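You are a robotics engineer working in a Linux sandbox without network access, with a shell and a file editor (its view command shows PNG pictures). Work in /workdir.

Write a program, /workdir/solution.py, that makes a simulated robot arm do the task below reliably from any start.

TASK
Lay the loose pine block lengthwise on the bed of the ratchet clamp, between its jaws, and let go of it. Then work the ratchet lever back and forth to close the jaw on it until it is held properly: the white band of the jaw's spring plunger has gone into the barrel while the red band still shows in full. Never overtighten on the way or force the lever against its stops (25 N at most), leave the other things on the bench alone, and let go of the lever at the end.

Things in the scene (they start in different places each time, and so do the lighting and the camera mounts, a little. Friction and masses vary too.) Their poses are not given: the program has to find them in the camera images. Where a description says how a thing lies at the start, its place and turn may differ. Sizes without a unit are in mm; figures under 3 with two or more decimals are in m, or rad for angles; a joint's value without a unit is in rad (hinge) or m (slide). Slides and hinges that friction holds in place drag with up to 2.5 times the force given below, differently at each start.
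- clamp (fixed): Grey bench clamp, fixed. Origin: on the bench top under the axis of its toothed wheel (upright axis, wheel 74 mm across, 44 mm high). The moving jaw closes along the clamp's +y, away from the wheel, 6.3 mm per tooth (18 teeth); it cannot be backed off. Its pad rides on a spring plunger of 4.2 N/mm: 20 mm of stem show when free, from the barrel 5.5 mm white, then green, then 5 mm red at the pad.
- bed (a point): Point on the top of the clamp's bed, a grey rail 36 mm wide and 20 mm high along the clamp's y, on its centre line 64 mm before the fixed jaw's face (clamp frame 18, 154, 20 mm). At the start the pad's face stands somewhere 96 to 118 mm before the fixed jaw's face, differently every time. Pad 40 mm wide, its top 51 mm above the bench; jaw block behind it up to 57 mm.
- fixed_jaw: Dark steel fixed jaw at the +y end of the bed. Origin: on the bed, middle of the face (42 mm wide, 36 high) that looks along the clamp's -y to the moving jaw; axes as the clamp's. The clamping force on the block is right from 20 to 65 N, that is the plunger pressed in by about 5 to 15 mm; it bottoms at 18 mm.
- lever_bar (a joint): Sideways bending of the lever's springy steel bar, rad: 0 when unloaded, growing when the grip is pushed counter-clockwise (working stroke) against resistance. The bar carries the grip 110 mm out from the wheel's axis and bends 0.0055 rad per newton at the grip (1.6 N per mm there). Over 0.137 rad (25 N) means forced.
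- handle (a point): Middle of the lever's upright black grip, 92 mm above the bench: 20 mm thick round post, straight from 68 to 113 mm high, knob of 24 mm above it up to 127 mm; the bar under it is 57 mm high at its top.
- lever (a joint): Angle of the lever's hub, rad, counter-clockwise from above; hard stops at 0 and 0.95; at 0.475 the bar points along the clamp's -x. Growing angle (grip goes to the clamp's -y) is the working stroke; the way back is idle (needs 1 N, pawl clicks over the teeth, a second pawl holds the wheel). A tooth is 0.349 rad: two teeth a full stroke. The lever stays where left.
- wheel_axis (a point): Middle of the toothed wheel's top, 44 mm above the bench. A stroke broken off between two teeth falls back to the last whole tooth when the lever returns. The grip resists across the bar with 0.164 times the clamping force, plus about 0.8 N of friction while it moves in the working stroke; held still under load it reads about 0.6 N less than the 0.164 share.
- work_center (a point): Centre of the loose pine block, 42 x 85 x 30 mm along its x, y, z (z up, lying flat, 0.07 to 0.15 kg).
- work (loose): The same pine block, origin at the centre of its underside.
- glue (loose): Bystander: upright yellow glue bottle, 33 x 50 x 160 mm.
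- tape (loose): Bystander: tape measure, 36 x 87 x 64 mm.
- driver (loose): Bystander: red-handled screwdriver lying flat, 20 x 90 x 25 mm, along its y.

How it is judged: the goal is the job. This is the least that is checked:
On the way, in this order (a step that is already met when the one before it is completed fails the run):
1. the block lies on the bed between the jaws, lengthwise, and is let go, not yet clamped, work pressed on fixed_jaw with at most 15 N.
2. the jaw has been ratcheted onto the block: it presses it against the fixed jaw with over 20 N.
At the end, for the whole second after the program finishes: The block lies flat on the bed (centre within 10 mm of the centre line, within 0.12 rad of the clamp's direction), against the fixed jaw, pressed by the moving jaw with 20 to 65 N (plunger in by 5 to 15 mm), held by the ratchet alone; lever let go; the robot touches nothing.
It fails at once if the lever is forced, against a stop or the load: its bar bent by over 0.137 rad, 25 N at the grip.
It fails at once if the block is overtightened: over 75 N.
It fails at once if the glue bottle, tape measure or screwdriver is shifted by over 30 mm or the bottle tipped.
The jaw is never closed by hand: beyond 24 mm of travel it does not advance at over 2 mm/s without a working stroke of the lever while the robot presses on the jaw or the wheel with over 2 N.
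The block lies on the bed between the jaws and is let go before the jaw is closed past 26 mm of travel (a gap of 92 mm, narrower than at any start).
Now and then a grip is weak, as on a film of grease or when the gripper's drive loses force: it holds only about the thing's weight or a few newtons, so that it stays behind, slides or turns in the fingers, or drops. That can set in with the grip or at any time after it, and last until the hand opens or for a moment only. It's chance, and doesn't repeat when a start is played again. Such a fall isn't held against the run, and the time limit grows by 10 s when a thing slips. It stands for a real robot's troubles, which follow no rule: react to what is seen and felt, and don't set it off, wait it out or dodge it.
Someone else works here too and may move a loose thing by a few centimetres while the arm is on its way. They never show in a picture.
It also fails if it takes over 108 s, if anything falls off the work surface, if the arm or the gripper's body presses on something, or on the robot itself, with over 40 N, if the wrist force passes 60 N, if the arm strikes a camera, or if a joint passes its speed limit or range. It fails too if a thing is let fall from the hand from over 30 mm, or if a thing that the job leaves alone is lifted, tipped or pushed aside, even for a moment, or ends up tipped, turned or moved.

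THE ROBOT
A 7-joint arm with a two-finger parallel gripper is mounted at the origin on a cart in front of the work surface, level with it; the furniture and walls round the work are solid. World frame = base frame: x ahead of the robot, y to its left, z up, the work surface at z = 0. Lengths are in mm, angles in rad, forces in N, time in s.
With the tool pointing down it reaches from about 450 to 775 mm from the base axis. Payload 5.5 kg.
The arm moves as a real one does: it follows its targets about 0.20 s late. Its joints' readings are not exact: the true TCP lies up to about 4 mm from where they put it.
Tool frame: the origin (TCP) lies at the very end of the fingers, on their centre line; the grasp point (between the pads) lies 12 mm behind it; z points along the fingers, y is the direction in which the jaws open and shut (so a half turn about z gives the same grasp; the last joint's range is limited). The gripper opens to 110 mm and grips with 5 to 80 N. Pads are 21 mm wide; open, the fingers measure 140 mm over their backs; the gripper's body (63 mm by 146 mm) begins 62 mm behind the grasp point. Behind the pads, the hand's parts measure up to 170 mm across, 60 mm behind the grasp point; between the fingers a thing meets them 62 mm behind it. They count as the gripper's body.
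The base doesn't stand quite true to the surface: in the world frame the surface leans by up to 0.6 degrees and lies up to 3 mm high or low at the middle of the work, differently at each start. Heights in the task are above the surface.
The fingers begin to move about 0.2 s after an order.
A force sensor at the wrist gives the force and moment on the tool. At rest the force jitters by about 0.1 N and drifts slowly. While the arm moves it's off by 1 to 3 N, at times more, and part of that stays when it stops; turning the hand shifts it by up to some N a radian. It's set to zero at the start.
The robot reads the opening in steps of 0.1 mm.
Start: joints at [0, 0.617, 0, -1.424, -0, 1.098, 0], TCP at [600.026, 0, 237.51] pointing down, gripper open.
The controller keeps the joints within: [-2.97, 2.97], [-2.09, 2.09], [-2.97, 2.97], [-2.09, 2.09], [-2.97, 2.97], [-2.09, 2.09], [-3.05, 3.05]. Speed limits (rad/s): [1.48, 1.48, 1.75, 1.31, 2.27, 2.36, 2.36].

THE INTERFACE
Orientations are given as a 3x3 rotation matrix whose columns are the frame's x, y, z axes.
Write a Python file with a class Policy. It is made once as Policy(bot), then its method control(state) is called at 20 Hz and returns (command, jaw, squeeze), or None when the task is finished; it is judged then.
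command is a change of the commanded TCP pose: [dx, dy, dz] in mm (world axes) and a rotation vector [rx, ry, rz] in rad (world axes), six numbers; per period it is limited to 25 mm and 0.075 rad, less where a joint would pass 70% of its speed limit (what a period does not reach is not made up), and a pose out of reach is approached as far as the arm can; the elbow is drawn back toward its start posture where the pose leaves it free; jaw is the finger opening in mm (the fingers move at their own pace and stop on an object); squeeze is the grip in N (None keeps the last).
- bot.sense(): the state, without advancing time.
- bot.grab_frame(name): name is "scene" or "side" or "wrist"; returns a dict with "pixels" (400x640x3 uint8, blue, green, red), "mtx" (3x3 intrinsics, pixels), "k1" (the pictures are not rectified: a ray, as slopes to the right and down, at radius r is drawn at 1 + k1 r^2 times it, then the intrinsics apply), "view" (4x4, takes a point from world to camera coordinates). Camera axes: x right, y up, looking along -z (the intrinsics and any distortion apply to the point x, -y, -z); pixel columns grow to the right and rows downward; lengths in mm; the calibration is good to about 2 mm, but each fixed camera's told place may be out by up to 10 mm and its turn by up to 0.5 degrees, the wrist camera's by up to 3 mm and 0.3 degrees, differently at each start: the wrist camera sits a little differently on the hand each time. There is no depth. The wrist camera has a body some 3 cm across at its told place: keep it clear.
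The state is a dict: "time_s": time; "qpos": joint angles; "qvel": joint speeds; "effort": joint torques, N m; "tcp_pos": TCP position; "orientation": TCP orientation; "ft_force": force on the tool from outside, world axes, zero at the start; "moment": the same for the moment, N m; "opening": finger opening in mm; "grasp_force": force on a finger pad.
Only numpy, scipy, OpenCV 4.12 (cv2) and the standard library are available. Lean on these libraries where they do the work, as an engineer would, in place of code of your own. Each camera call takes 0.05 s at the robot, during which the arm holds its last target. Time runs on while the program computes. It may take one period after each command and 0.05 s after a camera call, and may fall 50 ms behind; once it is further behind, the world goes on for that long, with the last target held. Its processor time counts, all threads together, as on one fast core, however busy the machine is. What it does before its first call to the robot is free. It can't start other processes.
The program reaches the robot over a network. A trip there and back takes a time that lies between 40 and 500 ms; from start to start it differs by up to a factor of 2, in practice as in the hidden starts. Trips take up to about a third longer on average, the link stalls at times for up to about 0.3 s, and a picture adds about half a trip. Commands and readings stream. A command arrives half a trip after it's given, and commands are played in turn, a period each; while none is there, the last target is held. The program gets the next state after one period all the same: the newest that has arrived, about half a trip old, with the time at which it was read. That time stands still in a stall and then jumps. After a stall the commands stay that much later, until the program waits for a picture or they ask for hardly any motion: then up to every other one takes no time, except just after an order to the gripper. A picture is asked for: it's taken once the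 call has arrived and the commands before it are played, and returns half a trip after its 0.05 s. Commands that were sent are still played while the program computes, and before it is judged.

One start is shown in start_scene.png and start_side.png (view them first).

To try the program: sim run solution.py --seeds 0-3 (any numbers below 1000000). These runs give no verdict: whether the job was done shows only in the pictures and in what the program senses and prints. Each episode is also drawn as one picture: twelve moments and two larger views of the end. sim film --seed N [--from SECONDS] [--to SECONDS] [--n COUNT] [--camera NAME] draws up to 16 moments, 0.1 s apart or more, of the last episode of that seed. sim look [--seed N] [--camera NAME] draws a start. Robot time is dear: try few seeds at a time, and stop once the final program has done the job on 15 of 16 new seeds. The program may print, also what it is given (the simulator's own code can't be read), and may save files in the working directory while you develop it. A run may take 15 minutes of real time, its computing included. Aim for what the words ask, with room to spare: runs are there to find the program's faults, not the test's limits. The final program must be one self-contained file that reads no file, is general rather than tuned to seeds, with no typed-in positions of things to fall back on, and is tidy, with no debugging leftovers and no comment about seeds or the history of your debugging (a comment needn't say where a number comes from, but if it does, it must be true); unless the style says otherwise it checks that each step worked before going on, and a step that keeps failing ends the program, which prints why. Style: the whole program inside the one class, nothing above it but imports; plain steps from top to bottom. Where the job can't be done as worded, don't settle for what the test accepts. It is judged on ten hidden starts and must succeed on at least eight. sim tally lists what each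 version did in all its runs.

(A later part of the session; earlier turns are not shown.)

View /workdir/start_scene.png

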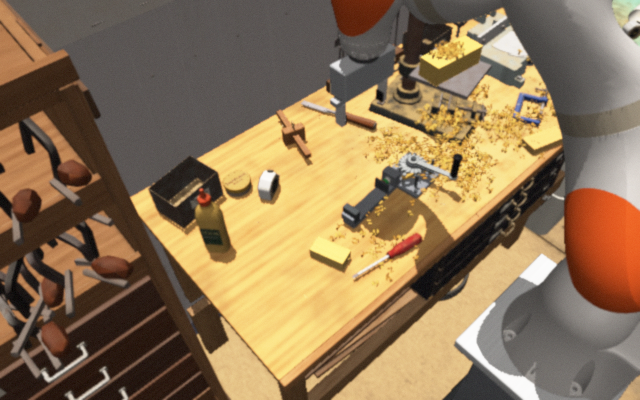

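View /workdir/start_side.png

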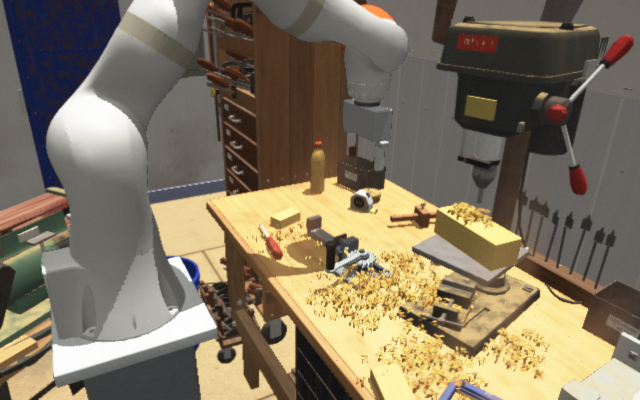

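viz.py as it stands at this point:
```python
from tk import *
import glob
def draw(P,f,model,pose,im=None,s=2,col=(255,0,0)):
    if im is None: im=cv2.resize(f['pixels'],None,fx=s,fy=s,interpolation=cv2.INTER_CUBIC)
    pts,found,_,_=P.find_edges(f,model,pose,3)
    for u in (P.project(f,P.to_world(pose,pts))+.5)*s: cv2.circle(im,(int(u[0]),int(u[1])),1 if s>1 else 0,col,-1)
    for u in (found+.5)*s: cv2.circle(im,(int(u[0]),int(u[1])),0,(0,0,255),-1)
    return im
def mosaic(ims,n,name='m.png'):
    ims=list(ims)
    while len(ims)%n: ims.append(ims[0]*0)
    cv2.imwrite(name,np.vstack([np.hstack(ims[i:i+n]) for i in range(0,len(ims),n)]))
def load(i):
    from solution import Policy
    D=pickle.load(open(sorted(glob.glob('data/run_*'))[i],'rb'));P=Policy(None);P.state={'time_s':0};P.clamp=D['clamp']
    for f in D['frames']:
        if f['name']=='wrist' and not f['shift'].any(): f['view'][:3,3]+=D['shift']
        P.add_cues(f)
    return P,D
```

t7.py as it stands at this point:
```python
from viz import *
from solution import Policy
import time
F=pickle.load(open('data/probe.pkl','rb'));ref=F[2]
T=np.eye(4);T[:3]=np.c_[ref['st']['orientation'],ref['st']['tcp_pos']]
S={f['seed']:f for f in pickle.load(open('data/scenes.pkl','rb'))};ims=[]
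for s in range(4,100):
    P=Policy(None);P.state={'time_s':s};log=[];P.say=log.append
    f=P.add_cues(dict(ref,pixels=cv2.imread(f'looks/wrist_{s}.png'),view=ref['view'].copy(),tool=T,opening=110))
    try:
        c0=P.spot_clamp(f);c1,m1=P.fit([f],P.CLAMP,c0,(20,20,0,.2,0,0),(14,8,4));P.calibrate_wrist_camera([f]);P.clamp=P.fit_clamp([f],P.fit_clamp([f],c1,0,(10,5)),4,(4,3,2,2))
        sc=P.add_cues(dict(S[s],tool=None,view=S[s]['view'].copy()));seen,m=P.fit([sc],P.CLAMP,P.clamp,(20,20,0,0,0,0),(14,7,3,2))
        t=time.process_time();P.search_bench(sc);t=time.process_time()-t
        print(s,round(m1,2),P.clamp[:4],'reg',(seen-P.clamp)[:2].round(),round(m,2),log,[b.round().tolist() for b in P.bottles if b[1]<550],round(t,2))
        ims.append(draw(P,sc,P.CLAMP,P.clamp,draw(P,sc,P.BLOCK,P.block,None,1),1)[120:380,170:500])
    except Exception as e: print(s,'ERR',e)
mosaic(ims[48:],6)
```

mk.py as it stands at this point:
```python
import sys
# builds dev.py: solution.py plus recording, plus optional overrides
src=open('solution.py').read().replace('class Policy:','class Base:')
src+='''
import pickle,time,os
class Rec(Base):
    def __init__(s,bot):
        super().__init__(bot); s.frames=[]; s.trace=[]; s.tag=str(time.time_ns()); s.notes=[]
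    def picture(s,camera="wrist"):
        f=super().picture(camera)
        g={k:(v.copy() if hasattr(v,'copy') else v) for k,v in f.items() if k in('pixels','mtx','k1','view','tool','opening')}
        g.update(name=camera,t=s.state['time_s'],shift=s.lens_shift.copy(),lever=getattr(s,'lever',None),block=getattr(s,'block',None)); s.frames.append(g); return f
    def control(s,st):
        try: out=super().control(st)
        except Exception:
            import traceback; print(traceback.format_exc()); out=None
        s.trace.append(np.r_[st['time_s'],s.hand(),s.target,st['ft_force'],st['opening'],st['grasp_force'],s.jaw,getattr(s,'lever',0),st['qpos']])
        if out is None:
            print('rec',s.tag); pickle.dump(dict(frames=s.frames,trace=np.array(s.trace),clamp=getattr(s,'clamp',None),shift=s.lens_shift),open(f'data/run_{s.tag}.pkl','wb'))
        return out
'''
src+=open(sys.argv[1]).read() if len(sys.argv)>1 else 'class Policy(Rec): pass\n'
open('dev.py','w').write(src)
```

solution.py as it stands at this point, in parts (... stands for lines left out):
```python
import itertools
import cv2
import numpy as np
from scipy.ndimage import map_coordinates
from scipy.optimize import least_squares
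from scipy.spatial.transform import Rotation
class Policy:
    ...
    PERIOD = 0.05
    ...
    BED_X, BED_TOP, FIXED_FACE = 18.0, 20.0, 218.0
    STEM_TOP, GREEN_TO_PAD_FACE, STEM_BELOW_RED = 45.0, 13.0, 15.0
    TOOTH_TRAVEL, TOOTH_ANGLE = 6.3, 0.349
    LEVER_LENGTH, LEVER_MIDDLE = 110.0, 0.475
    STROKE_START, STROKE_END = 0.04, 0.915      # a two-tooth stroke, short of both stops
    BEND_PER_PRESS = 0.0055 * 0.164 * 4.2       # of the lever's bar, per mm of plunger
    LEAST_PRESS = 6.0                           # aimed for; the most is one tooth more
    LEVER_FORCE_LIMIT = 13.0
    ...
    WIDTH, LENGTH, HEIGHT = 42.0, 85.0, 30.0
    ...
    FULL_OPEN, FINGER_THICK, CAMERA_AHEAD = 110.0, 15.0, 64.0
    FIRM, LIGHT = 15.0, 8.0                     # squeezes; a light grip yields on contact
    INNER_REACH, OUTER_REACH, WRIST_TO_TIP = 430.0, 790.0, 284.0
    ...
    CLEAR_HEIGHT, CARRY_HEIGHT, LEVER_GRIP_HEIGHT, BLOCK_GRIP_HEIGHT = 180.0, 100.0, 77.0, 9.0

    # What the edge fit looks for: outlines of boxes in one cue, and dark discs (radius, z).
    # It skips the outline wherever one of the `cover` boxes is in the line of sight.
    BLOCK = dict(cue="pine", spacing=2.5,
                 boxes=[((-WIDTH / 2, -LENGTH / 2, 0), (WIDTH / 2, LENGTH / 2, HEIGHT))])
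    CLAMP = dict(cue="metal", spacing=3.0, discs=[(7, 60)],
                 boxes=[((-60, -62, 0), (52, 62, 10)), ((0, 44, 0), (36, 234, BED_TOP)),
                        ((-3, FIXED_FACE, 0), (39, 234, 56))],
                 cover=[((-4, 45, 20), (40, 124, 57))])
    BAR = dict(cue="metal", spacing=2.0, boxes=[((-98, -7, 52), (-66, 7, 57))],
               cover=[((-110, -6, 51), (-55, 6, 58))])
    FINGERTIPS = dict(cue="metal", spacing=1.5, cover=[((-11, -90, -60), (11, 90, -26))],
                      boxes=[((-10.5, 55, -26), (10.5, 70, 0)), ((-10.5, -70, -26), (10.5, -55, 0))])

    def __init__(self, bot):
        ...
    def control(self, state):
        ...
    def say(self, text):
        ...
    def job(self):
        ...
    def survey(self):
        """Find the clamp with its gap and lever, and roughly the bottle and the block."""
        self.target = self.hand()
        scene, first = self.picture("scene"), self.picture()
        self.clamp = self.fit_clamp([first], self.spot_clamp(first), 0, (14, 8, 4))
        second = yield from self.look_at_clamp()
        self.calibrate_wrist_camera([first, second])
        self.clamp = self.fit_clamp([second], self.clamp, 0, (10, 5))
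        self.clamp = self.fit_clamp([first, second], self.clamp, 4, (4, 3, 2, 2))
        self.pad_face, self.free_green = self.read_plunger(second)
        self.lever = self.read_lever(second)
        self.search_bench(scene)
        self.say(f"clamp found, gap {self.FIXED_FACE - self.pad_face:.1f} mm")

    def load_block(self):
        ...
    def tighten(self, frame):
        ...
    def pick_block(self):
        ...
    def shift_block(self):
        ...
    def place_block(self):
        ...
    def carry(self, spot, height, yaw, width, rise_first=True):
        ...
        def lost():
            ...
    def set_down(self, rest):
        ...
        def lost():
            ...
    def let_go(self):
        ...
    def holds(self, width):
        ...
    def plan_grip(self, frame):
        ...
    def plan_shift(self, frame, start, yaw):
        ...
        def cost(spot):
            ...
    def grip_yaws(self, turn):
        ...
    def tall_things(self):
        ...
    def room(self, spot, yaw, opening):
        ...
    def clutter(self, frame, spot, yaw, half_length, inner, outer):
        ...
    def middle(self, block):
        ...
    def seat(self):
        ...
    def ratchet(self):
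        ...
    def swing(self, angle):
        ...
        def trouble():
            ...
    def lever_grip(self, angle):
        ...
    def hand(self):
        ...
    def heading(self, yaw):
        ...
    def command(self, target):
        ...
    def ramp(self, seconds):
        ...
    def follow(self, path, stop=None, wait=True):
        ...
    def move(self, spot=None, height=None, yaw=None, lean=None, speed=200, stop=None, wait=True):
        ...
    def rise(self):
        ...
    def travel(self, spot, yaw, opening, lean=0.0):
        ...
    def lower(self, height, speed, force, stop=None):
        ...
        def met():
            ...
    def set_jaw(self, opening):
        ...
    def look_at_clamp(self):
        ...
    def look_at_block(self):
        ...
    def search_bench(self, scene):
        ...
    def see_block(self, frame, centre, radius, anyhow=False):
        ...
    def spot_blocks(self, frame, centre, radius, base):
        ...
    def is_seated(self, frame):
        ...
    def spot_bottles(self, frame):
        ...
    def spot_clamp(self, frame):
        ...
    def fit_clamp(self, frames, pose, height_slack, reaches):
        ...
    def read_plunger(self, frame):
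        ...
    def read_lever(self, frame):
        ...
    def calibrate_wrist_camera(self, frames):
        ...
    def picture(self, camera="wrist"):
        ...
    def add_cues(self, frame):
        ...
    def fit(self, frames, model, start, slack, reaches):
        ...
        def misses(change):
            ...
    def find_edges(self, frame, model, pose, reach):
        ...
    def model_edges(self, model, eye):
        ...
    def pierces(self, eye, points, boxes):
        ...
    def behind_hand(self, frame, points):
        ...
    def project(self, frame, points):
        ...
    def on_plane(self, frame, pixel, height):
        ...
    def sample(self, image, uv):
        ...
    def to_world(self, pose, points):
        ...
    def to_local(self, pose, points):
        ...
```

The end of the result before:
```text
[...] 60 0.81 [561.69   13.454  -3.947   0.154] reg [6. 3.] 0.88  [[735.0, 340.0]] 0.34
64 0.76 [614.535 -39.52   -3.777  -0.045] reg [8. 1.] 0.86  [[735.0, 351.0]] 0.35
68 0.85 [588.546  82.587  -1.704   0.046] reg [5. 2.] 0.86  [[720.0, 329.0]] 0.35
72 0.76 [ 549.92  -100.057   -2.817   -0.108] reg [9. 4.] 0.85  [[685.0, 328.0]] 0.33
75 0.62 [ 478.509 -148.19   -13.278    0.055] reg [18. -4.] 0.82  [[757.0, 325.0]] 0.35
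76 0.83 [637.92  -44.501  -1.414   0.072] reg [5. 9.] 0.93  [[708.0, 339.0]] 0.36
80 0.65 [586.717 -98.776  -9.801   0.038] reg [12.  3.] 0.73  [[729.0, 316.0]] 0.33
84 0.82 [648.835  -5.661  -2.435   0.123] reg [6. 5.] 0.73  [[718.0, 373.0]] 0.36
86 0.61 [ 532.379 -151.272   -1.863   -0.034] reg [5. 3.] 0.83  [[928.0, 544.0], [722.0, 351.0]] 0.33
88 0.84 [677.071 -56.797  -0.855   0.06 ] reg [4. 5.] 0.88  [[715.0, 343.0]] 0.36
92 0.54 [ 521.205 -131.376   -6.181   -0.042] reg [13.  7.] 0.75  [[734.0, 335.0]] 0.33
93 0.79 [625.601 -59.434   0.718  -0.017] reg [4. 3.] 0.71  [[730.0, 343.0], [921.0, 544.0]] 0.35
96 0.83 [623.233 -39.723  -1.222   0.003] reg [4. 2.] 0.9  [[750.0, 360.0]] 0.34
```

```bash
cd /workdir; cat > t8.py <<'E'
from viz import *
from solution import Policy
F=pickle.load(open('data/probe.pkl','rb'));ref=F[2]
T=np.eye(4);T[:3]=np.c_[ref['st']['orientation'],ref['st']['tcp_pos']];ims=[]
for s in (17,29,10,24,80,35):
    P=Policy(None)
    f=P.add_cues(dict(ref,pixels=cv2.imread(f'looks/wrist_{s}.png'),view=ref['view'].copy(),tool=T,opening=110))
    c1=P.fit_clamp([f],P.spot_clamp(f),0,(14,8,4));P.calibrate_wrist_camera([f]);P.clamp=P.fit_clamp([f],P.fit_clamp([f],c1,0,(10,5)),4,(4,3,2,2))
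    u=P.project(f,P.clamp[:3])*3;x,y=int(u[0]),int(u[1]);ims.append(draw(P,f,P.CLAMP,P.clamp,s=3)[y-180:y+220,x-680:x+220])
mosaic(ims,2)
E
python3 t8.py
```

View /workdir/m.png

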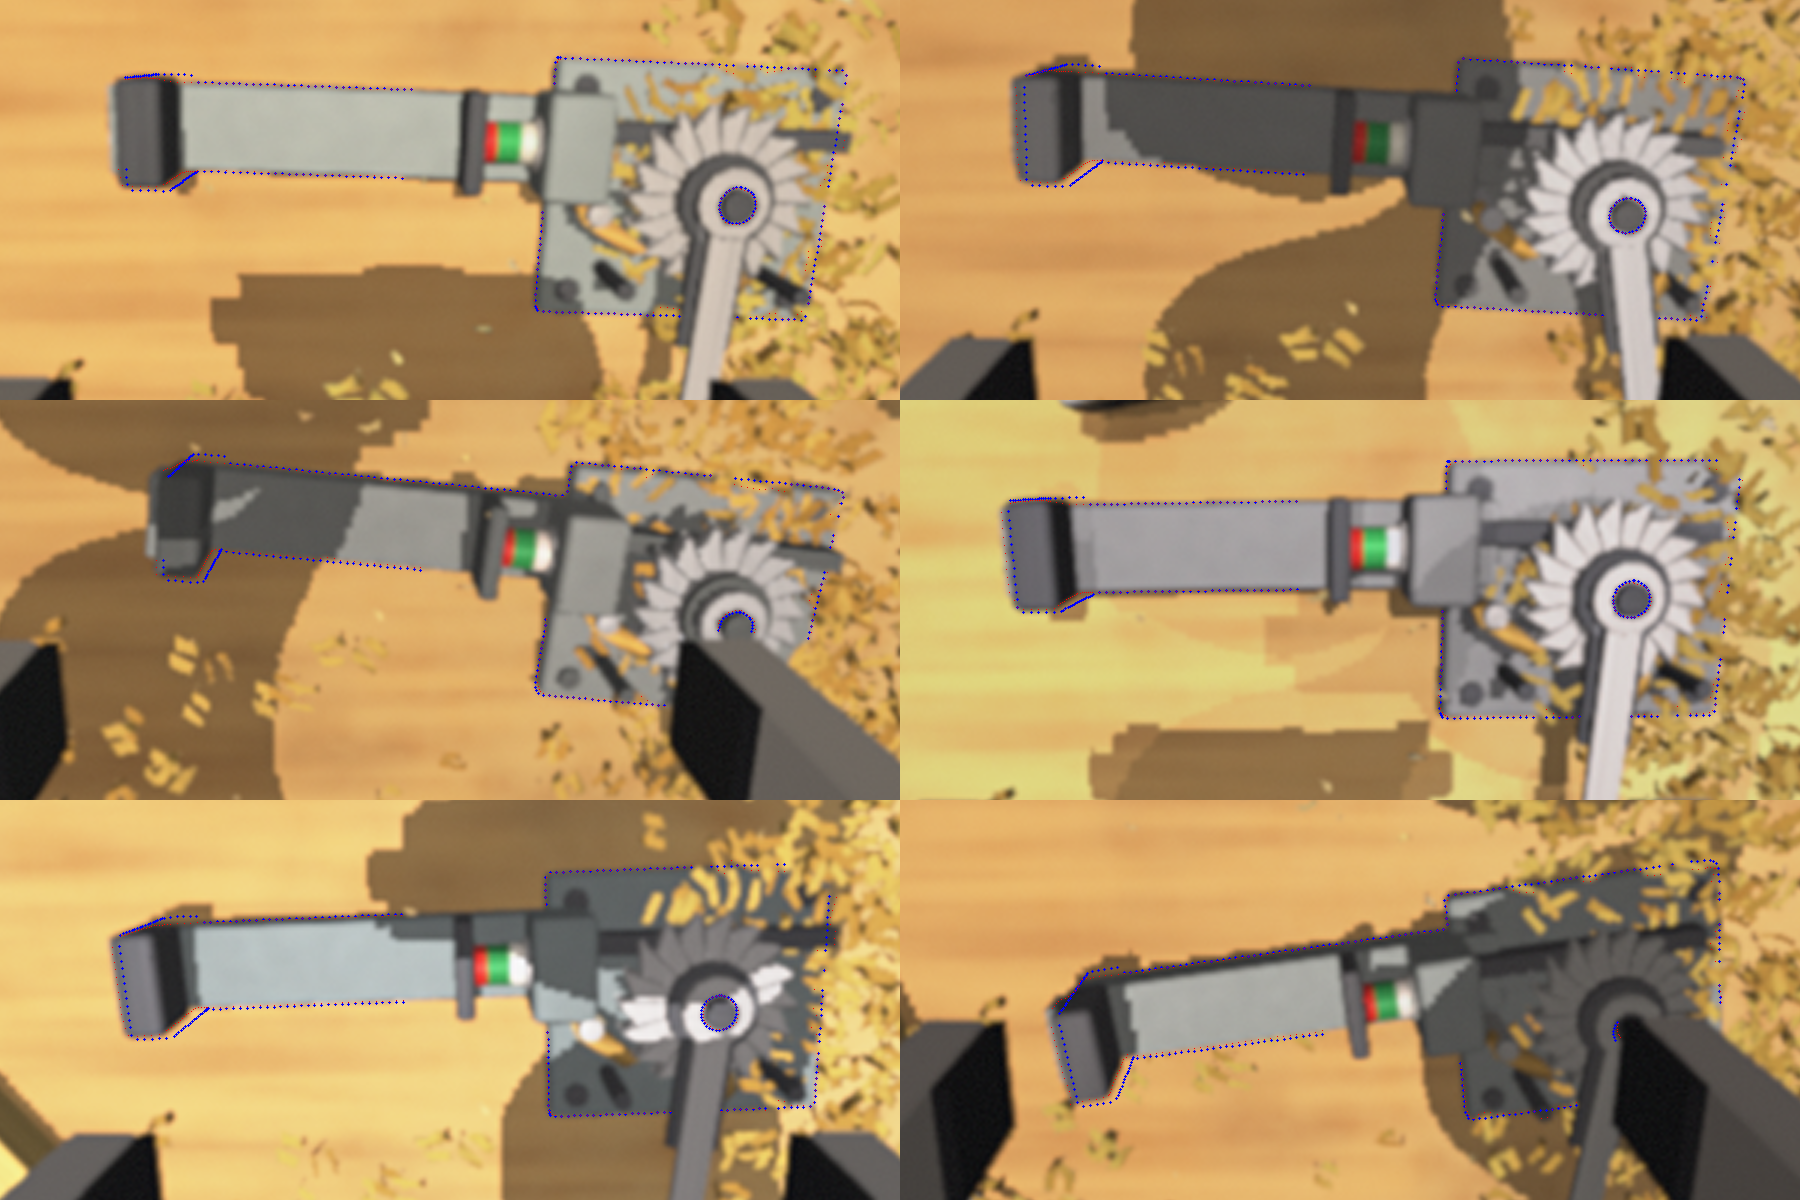

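```bash
cd /workdir; python3 -c "
from viz import *
P,D=load(-1);F=D['frames'];out=[]
for i,z in((4,20),(3,20),(4,56),(2,56)):
    r=rect(F[i],P.clamp,z,(-20,60),(190,270),8)
    for y in range(190,270,10): cv2.line(r,((270-y)*8,0),((270-y)*8,640),(255,0,0));cv2.putText(r,str(y),((270-y)*8,25),0,.4,(255,0,0))
    for x in (-3,0,36,39): cv2.line(r,(0,(60-x)*8),(640,(60-x)*8),(0,0,255))
    out.append(r);print(P.to_local(P.clamp,np.linalg.inv(F[i]['view'])[:3,3]))
mosaic(out,2)"
```

View /workdir/m.png

```text
[-91.612 212.945 176.857]
[-67.4   214.578 309.969]
[-91.612 212.945 176.857]
[-31.308 111.232 313.158]
```

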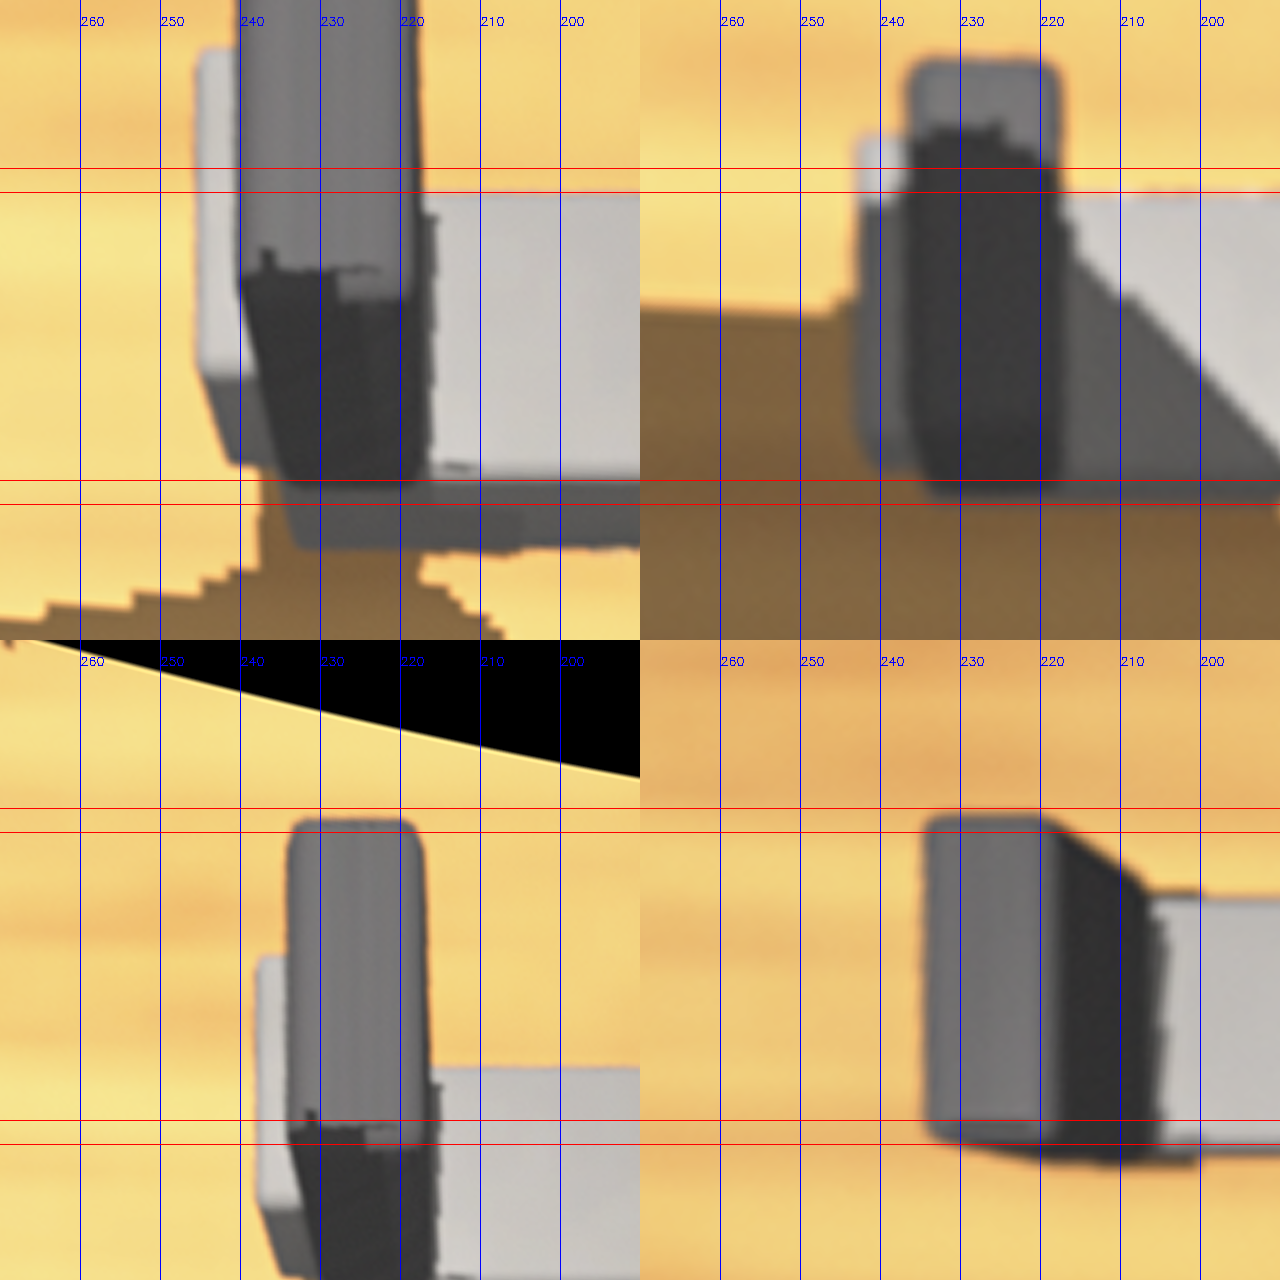

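```bash
cd /workdir; python3 - <<'E'
s=open('solution.py').read()
s=s.replace("((-3, FIXED_FACE, 0), (39, 234, 56))],","((-2.5, FIXED_FACE, 20), (38.5, 234, 56)), ((0, 234, 20), (36, 242, 40))],")
s=s.replace("self.clamp, 4, (4, 3, 2, 2))","self.clamp, 4, (8, 6, 3, 2))")
open('solution.py','w').write(s)
E
sed -i 's/(4,3,2,2)/(8,6,3,2)/' t7.py t8.py; python3 t8.py; python3 t7.py | awk '{print}' | grep -o '^[0-9]* [0-9.]* \[[^]]*\]' | tr -d '[]' | awk '$5<-8||$5>5||$2<0.6'; python3 mk.py; sim run dev.py --seeds 2-5
```

```text
5 0.59 575.624 -78.987  -5.122  -0.056
35 0.59  530.517 -134.949   -4.964    0.143
61 0.61 505.12  -86.077  -8.914   0.063
75 0.57  479.272 -151.211  -11.988    0.055
seed 2: ran (66.38 s, 0.54 s of it while the program computed)
  peaks (forces smoothed over 0.04 s; joint_speed as a share of its limit): {'wrist_N': 17.12, 'joint_speed': 0.5}; upsets: ['work was moved 19 mm at 4.8 s']
  printed:
      2.3 s  merit 1.16 [583.58, 382.37, -3.9, 1.98, 0.0, 0.0]
      2.3 s  clamp found, gap 110.7 mm
      5.5 s  merit 1.20 [600.02, 376.87, -3.9, 1.99, 0.0, 0.0]
     13.1 s  moving the block to a freer place
     21.3 s  merit 1.23 [558.94, 359.83, -3.9, 1.99, 0.0, 0.0]
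     41.4 s  seat 1.1 -0.5 play 12.9 yaw 0.002 pitch 0.003 match 0.93
     41.4 s  the block lies on the bed
     52.0 s  stroke of 2: pad 115.49 plunger at -17.5 mm
     56.8 s  stroke of 2: pad 128.13 plunger at -4.9 mm
     61.7 s  stroke of 2: pad 132.81 plunger at +7.7 mm
     64.6 s  seat 1.2 1.2 play 0.0 yaw 0.010 pitch 0.045 match 0.94
     64.6 s  done: plunger in by about 7.7 mm
    rec 1799220553415443215
seed 3: ran (51.33 s, 0.56 s of it while the program computed)
  peaks (forces smoothed over 0.04 s; joint_speed as a share of its limit): {'wrist_N': 15.23, 'joint_speed': 0.51}; upsets: ['work was moved 25 mm at 1.6 s']
  printed:
      2.3 s  merit 1.14 [495.07, 300.18, -4.33, 0.07, 0.0, 0.0]
      2.3 s  clamp found, gap 118.3 mm
      5.3 s  merit 0.89 [485.57, 317.3, -4.33, 0.08, 0.0, 0.0]
     22.2 s  seat 0.7 1.5 play 16.7 yaw -0.002 pitch -0.003 match 0.97
     22.2 s  the block lies on the bed
     33.4 s  stroke of 2: pad 109.24 plunger at -23.8 mm
     38.2 s  stroke of 2: pad 121.93 plunger at -11.1 mm
     43.0 s  stroke of 2: pad 132.95 plunger at +1.5 mm
     46.8 s  stroke of 1: pad 132.96 plunger at +7.8 mm
     49.6 s  seat 0.9 1.2 play 0.0 yaw 0.013 pitch 0.060 match 0.98
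     49.6 s  done: plunger in by about 7.6 mm
    rec 1799220553497687801
seed 4: ran (46.03 s, 0.57 s of it while the program computed)
  peaks (forces smoothed over 0.04 s; joint_speed as a share of its limit): {'wrist_N': 14.53, 'joint_speed': 0.46}
  printed:
      2.8 s  merit 1.17 [461.98, 257.63, 3.07, 2.82, 0.0, 0.0]
      2.8 s  clamp found, gap 102.2 mm
      6.3 s  merit 0.80 [464.01, 254.52, 3.07, 2.85, 0.0, 0.0]
     24.5 s  seat 0.4 1.7 play 8.6 yaw -0.009 pitch -0.001 match 0.94
     24.5 s  the block lies on the bed
     36.1 s  stroke of 2: pad 128.30 plunger at -4.7 mm
     41.3 s  stroke of 2: pad 132.96 plunger at +7.9 mm
     44.2 s  seat 0.1 1.2 play -0.3 yaw 0.003 pitch 0.042 match 0.93
     44.2 s  done: plunger in by about 7.7 mm
    rec 1799220554123575351
seed 5: ran (89.11 s, 3.57 s of it while the program computed)
  peaks (forces smoothed over 0.04 s; joint_speed as a share of its limit): {'wrist_N': 17.33, 'joint_speed': 0.5}
  printed:
      2.1 s  merit 1.03 [491.69, 203.64, -5.75, 2.36, 0.0, 0.0]
      2.1 s  clamp found, gap 106.3 mm
      5.7 s  merit 0.67 [485.34, 193.8, -5.75, 2.39, 0.0, 0.0]
     13.9 s  the block has slid or turned in the fingers: putting it back
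     23.8 s  merit 0.65 None
     23.8 s  the block is not under the hand: searching the bench
     27.1 s  merit 1.10 [492.09, 203.11, -5.75, 2.35, 0.0, 0.0]
     30.8 s  merit 0.68 [485.39, 193.88, -5.75, 2.39, 0.0, 0.0]
     34.1 s  the block is not where it was
     36.2 s  merit 0.65 None
     36.2 s  the block is not under the hand: searching the bench
     39.6 s  merit 1.09 [492.07, 203.16, -5.75, 2.35, 0.0, 0.0]
     43.4 s  merit 0.70 [485.46, 193.93, -5.75, 2.39, 0.0, 0.0]
     46.6 s  the block is not where it was
     48.7 s  merit 0.65 None
     48.7 s  the block is not under the hand: searching the bench
     52.2 s  merit 1.09 [492.05, 202.97, -5.75, 2.35, 0.0, 0.0]
     56.0 s  merit 0.66 [485.31, 193.68, -5.75, 2.38, 0.0, 0.0]
     62.5 s  the block has slipped out
     64.6 s  merit 0.65 None
     64.6 s  the block is not under the hand: searching the bench
     68.0 s  merit 1.10 [492.21, 202.2, -5.75, 2.37, 0.0, 0.0]
     71.7 s  merit 0.69 [485.33, 192.11, -5.75, 2.41, 0.0, 0.0]
     75.1 s  the block is not where it was
     77.2 s  merit 0.65 None
     77.2 s  the block is not under the hand: searching the bench
     80.5 s  merit 1.10 [492.27, 202.12, -5.75, 2.37, 0.0, 0.0]
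     84.2 s  merit 0.66 [485.39, 192.11, -5.75, 2.4, 0.0, 0.0]
     87.4 s  the block is not where it was
     87.4 s  giving up: the block would not go onto the bed
    rec 1799220554230724275
seed 2 drawn, picture: /workdir/pics/film_7_2.png
seed 3 drawn, picture: /workdir/pics/film_7_3.png
seed 4 drawn, picture: /workdir/pics/film_7_4.png
seed 5 drawn, picture: /workdir/pics/film_7_5.png
4 run
```

```bash
cd /workdir; python3 -c "
from viz import *
P,D=load(-1);F=D['frames'];out=[]
for i in (3,4,5,6):
    f=F[i];out+=[f['pixels'],cv2.cvtColor(np.clip((f['pine']+.2)*600,0,255).astype(np.uint8),8),cv2.cvtColor(np.clip((np.log((f['colour'][...,1]+5)/(f['colour'][...,2]+5))+.5)*450,0,255).astype(np.uint8),8)]
mosaic(out,3)
out=[]
for r in (-4,-3,-2):
    P,D=load(r);out.append(cv2.resize(D['frames'][-1]['pixels'][20:120,150:450],None,fx=4,fy=4,interpolation=cv2.INTER_CUBIC))
mosaic(out,1,'m2.png')
"
```

View /workdir/m.png

View /workdir/m2.png

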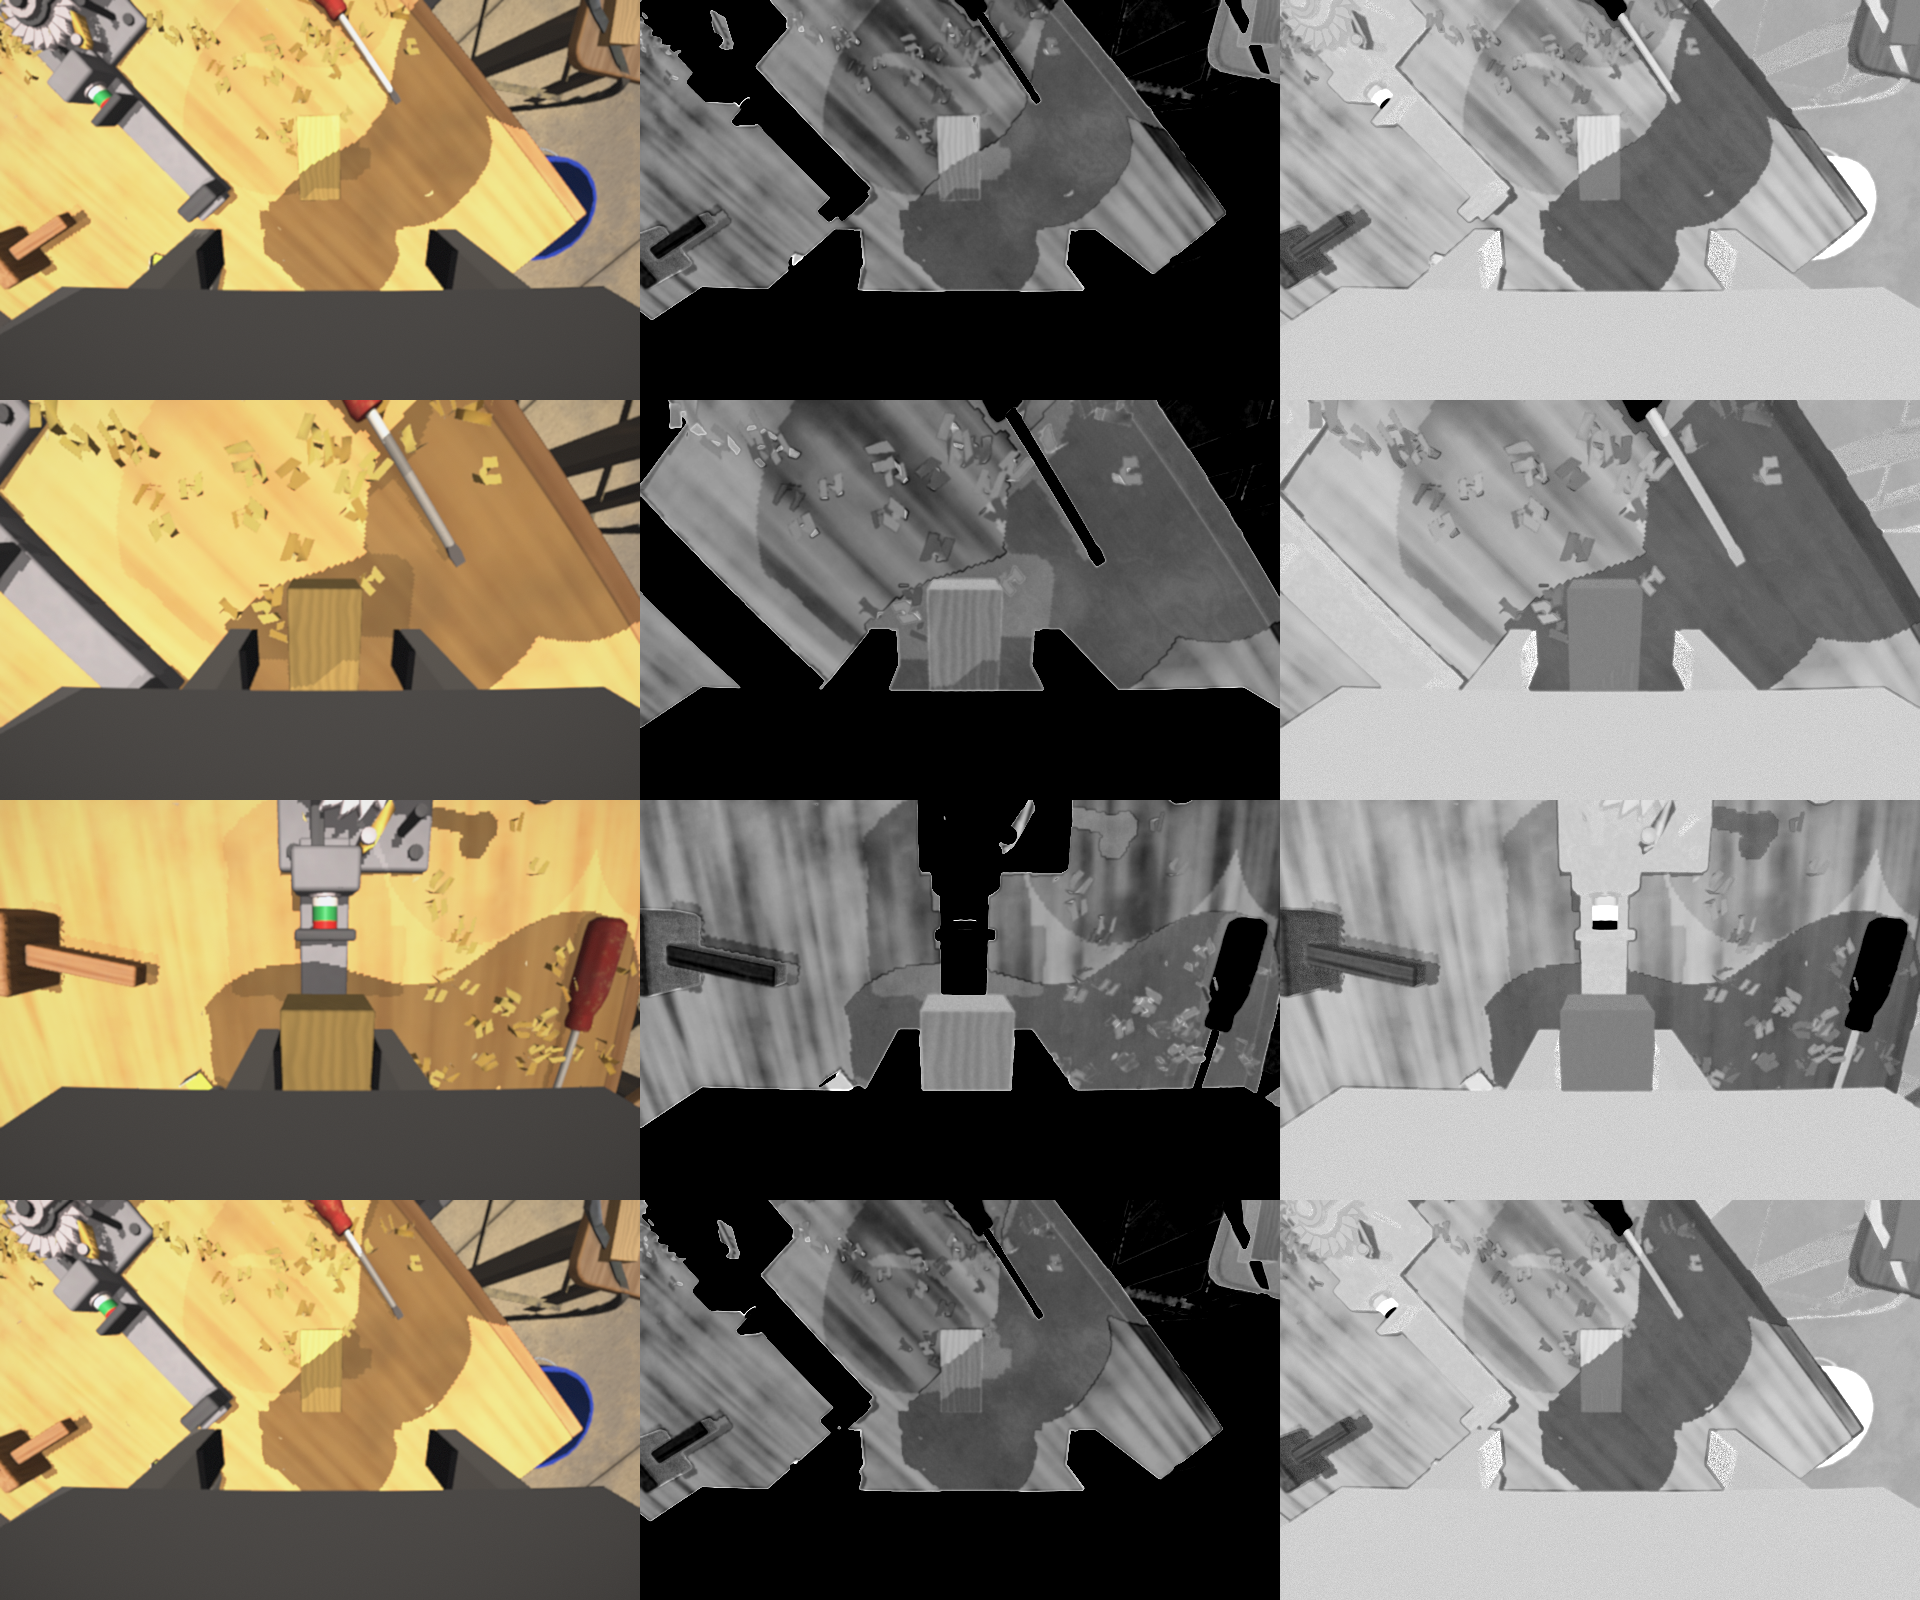

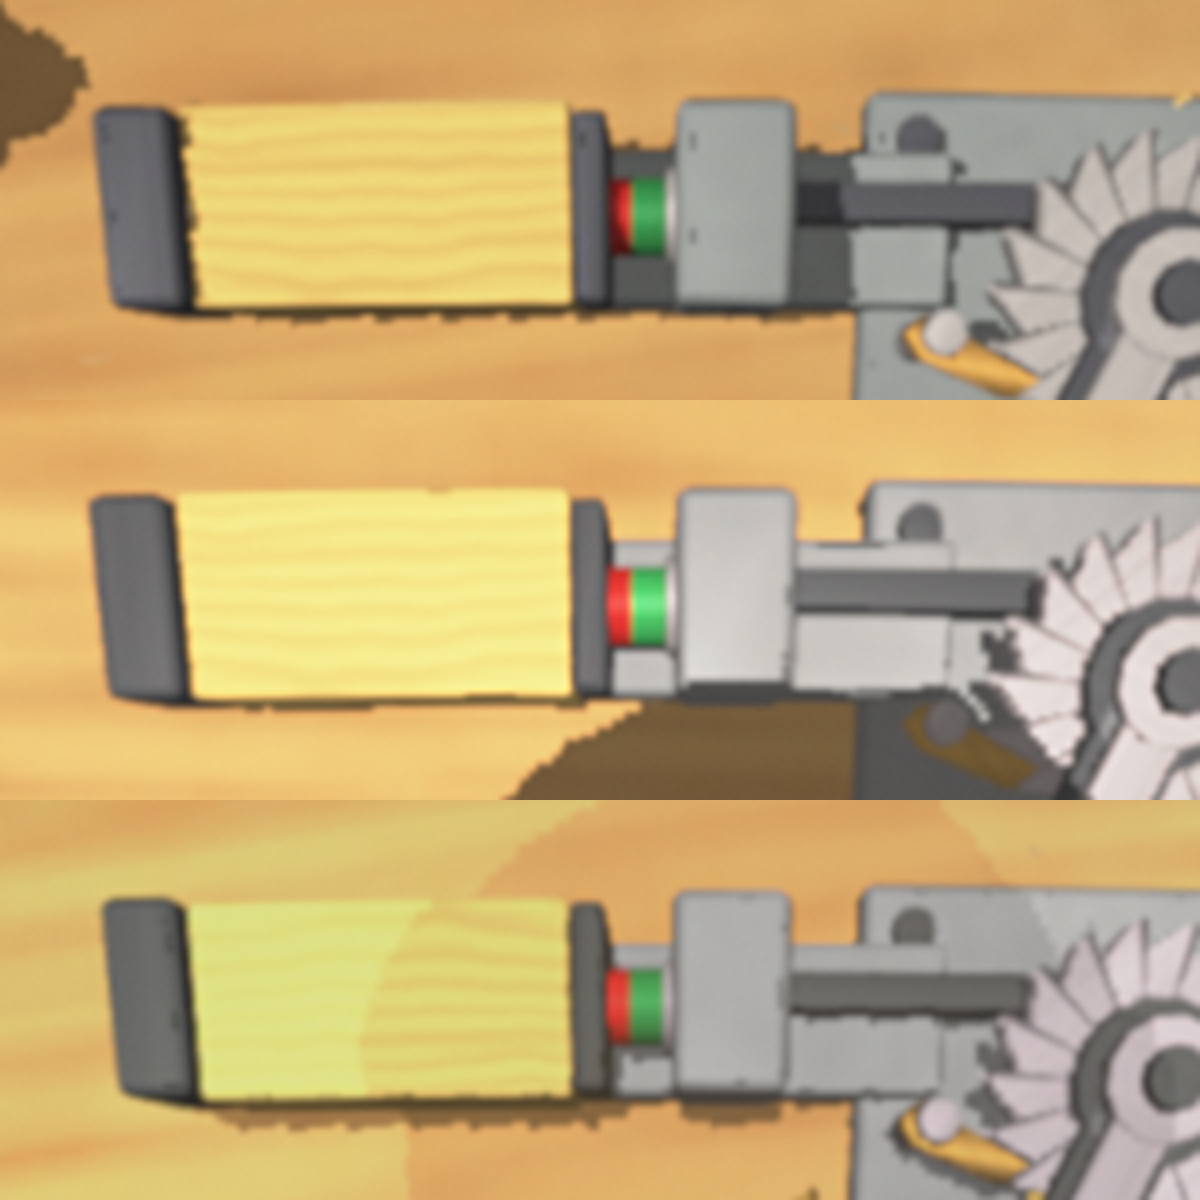

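```bash
cd /workdir; cat > t9.py <<'E'
from viz import *
out=[]
def crop(P,f,pose):
    u=P.project(f,P.middle(pose));im=draw(P,f,P.BLOCK,pose,s=5);x,y=int(u[0]*5),int(min(u[1],230)*5);return im[max(y-350,0):max(y-350,0)+700,x-300:x+300]
P,D=load(-1);F=D['frames']
p=P.see_block(F[3],(485,194),150,True);out.append(crop(P,F[3],p))
p,m=P.fit([F[3],F[4]],P.BLOCK,p,(4,4,2,.05,0,0),(6,3,2));print(p,m);out.append(crop(P,F[4],p))
P.pad_face=111.7;s=P.seat();h=np.r_[s[:2],F[5]['tool'][2,3]-9,s[3:]];p,m=P.fit([F[5]],P.BLOCK,h,(6,6,4,.03,.15,0),(10,5,2,2));print(p-h,m);out.append(crop(P,F[5],p))
P,D=load(-2);F=D['frames']
p=P.see_block(F[3],(464,254),150,True);out.append(crop(P,F[3],p))
p,m=P.fit([F[3],F[4]],P.BLOCK,p,(4,4,2,.05,0,0),(6,3,2));print(p,m);out.append(crop(P,F[4],p))
mosaic(out,3)
E
python3 t9.py
```

View /workdir/m.png

```text
  0.0 s  merit 0.67 [485.35, 193.81, -5.75, 2.39, 0.0, 0.0]
[484.285 192.46   -0.646   2.382   0.      0.   ] 0.5700934579439252
[ 3.903  1.837 -4.956 -0.146  0.15   0.   ] 0.4050632911392405
  0.0 s  merit 0.81 [464.0, 254.52, 3.07, 2.85, 0.0, 0.0]
[463.971 254.919   5.805   2.828   0.      0.   ] 0.8160377358490566
```

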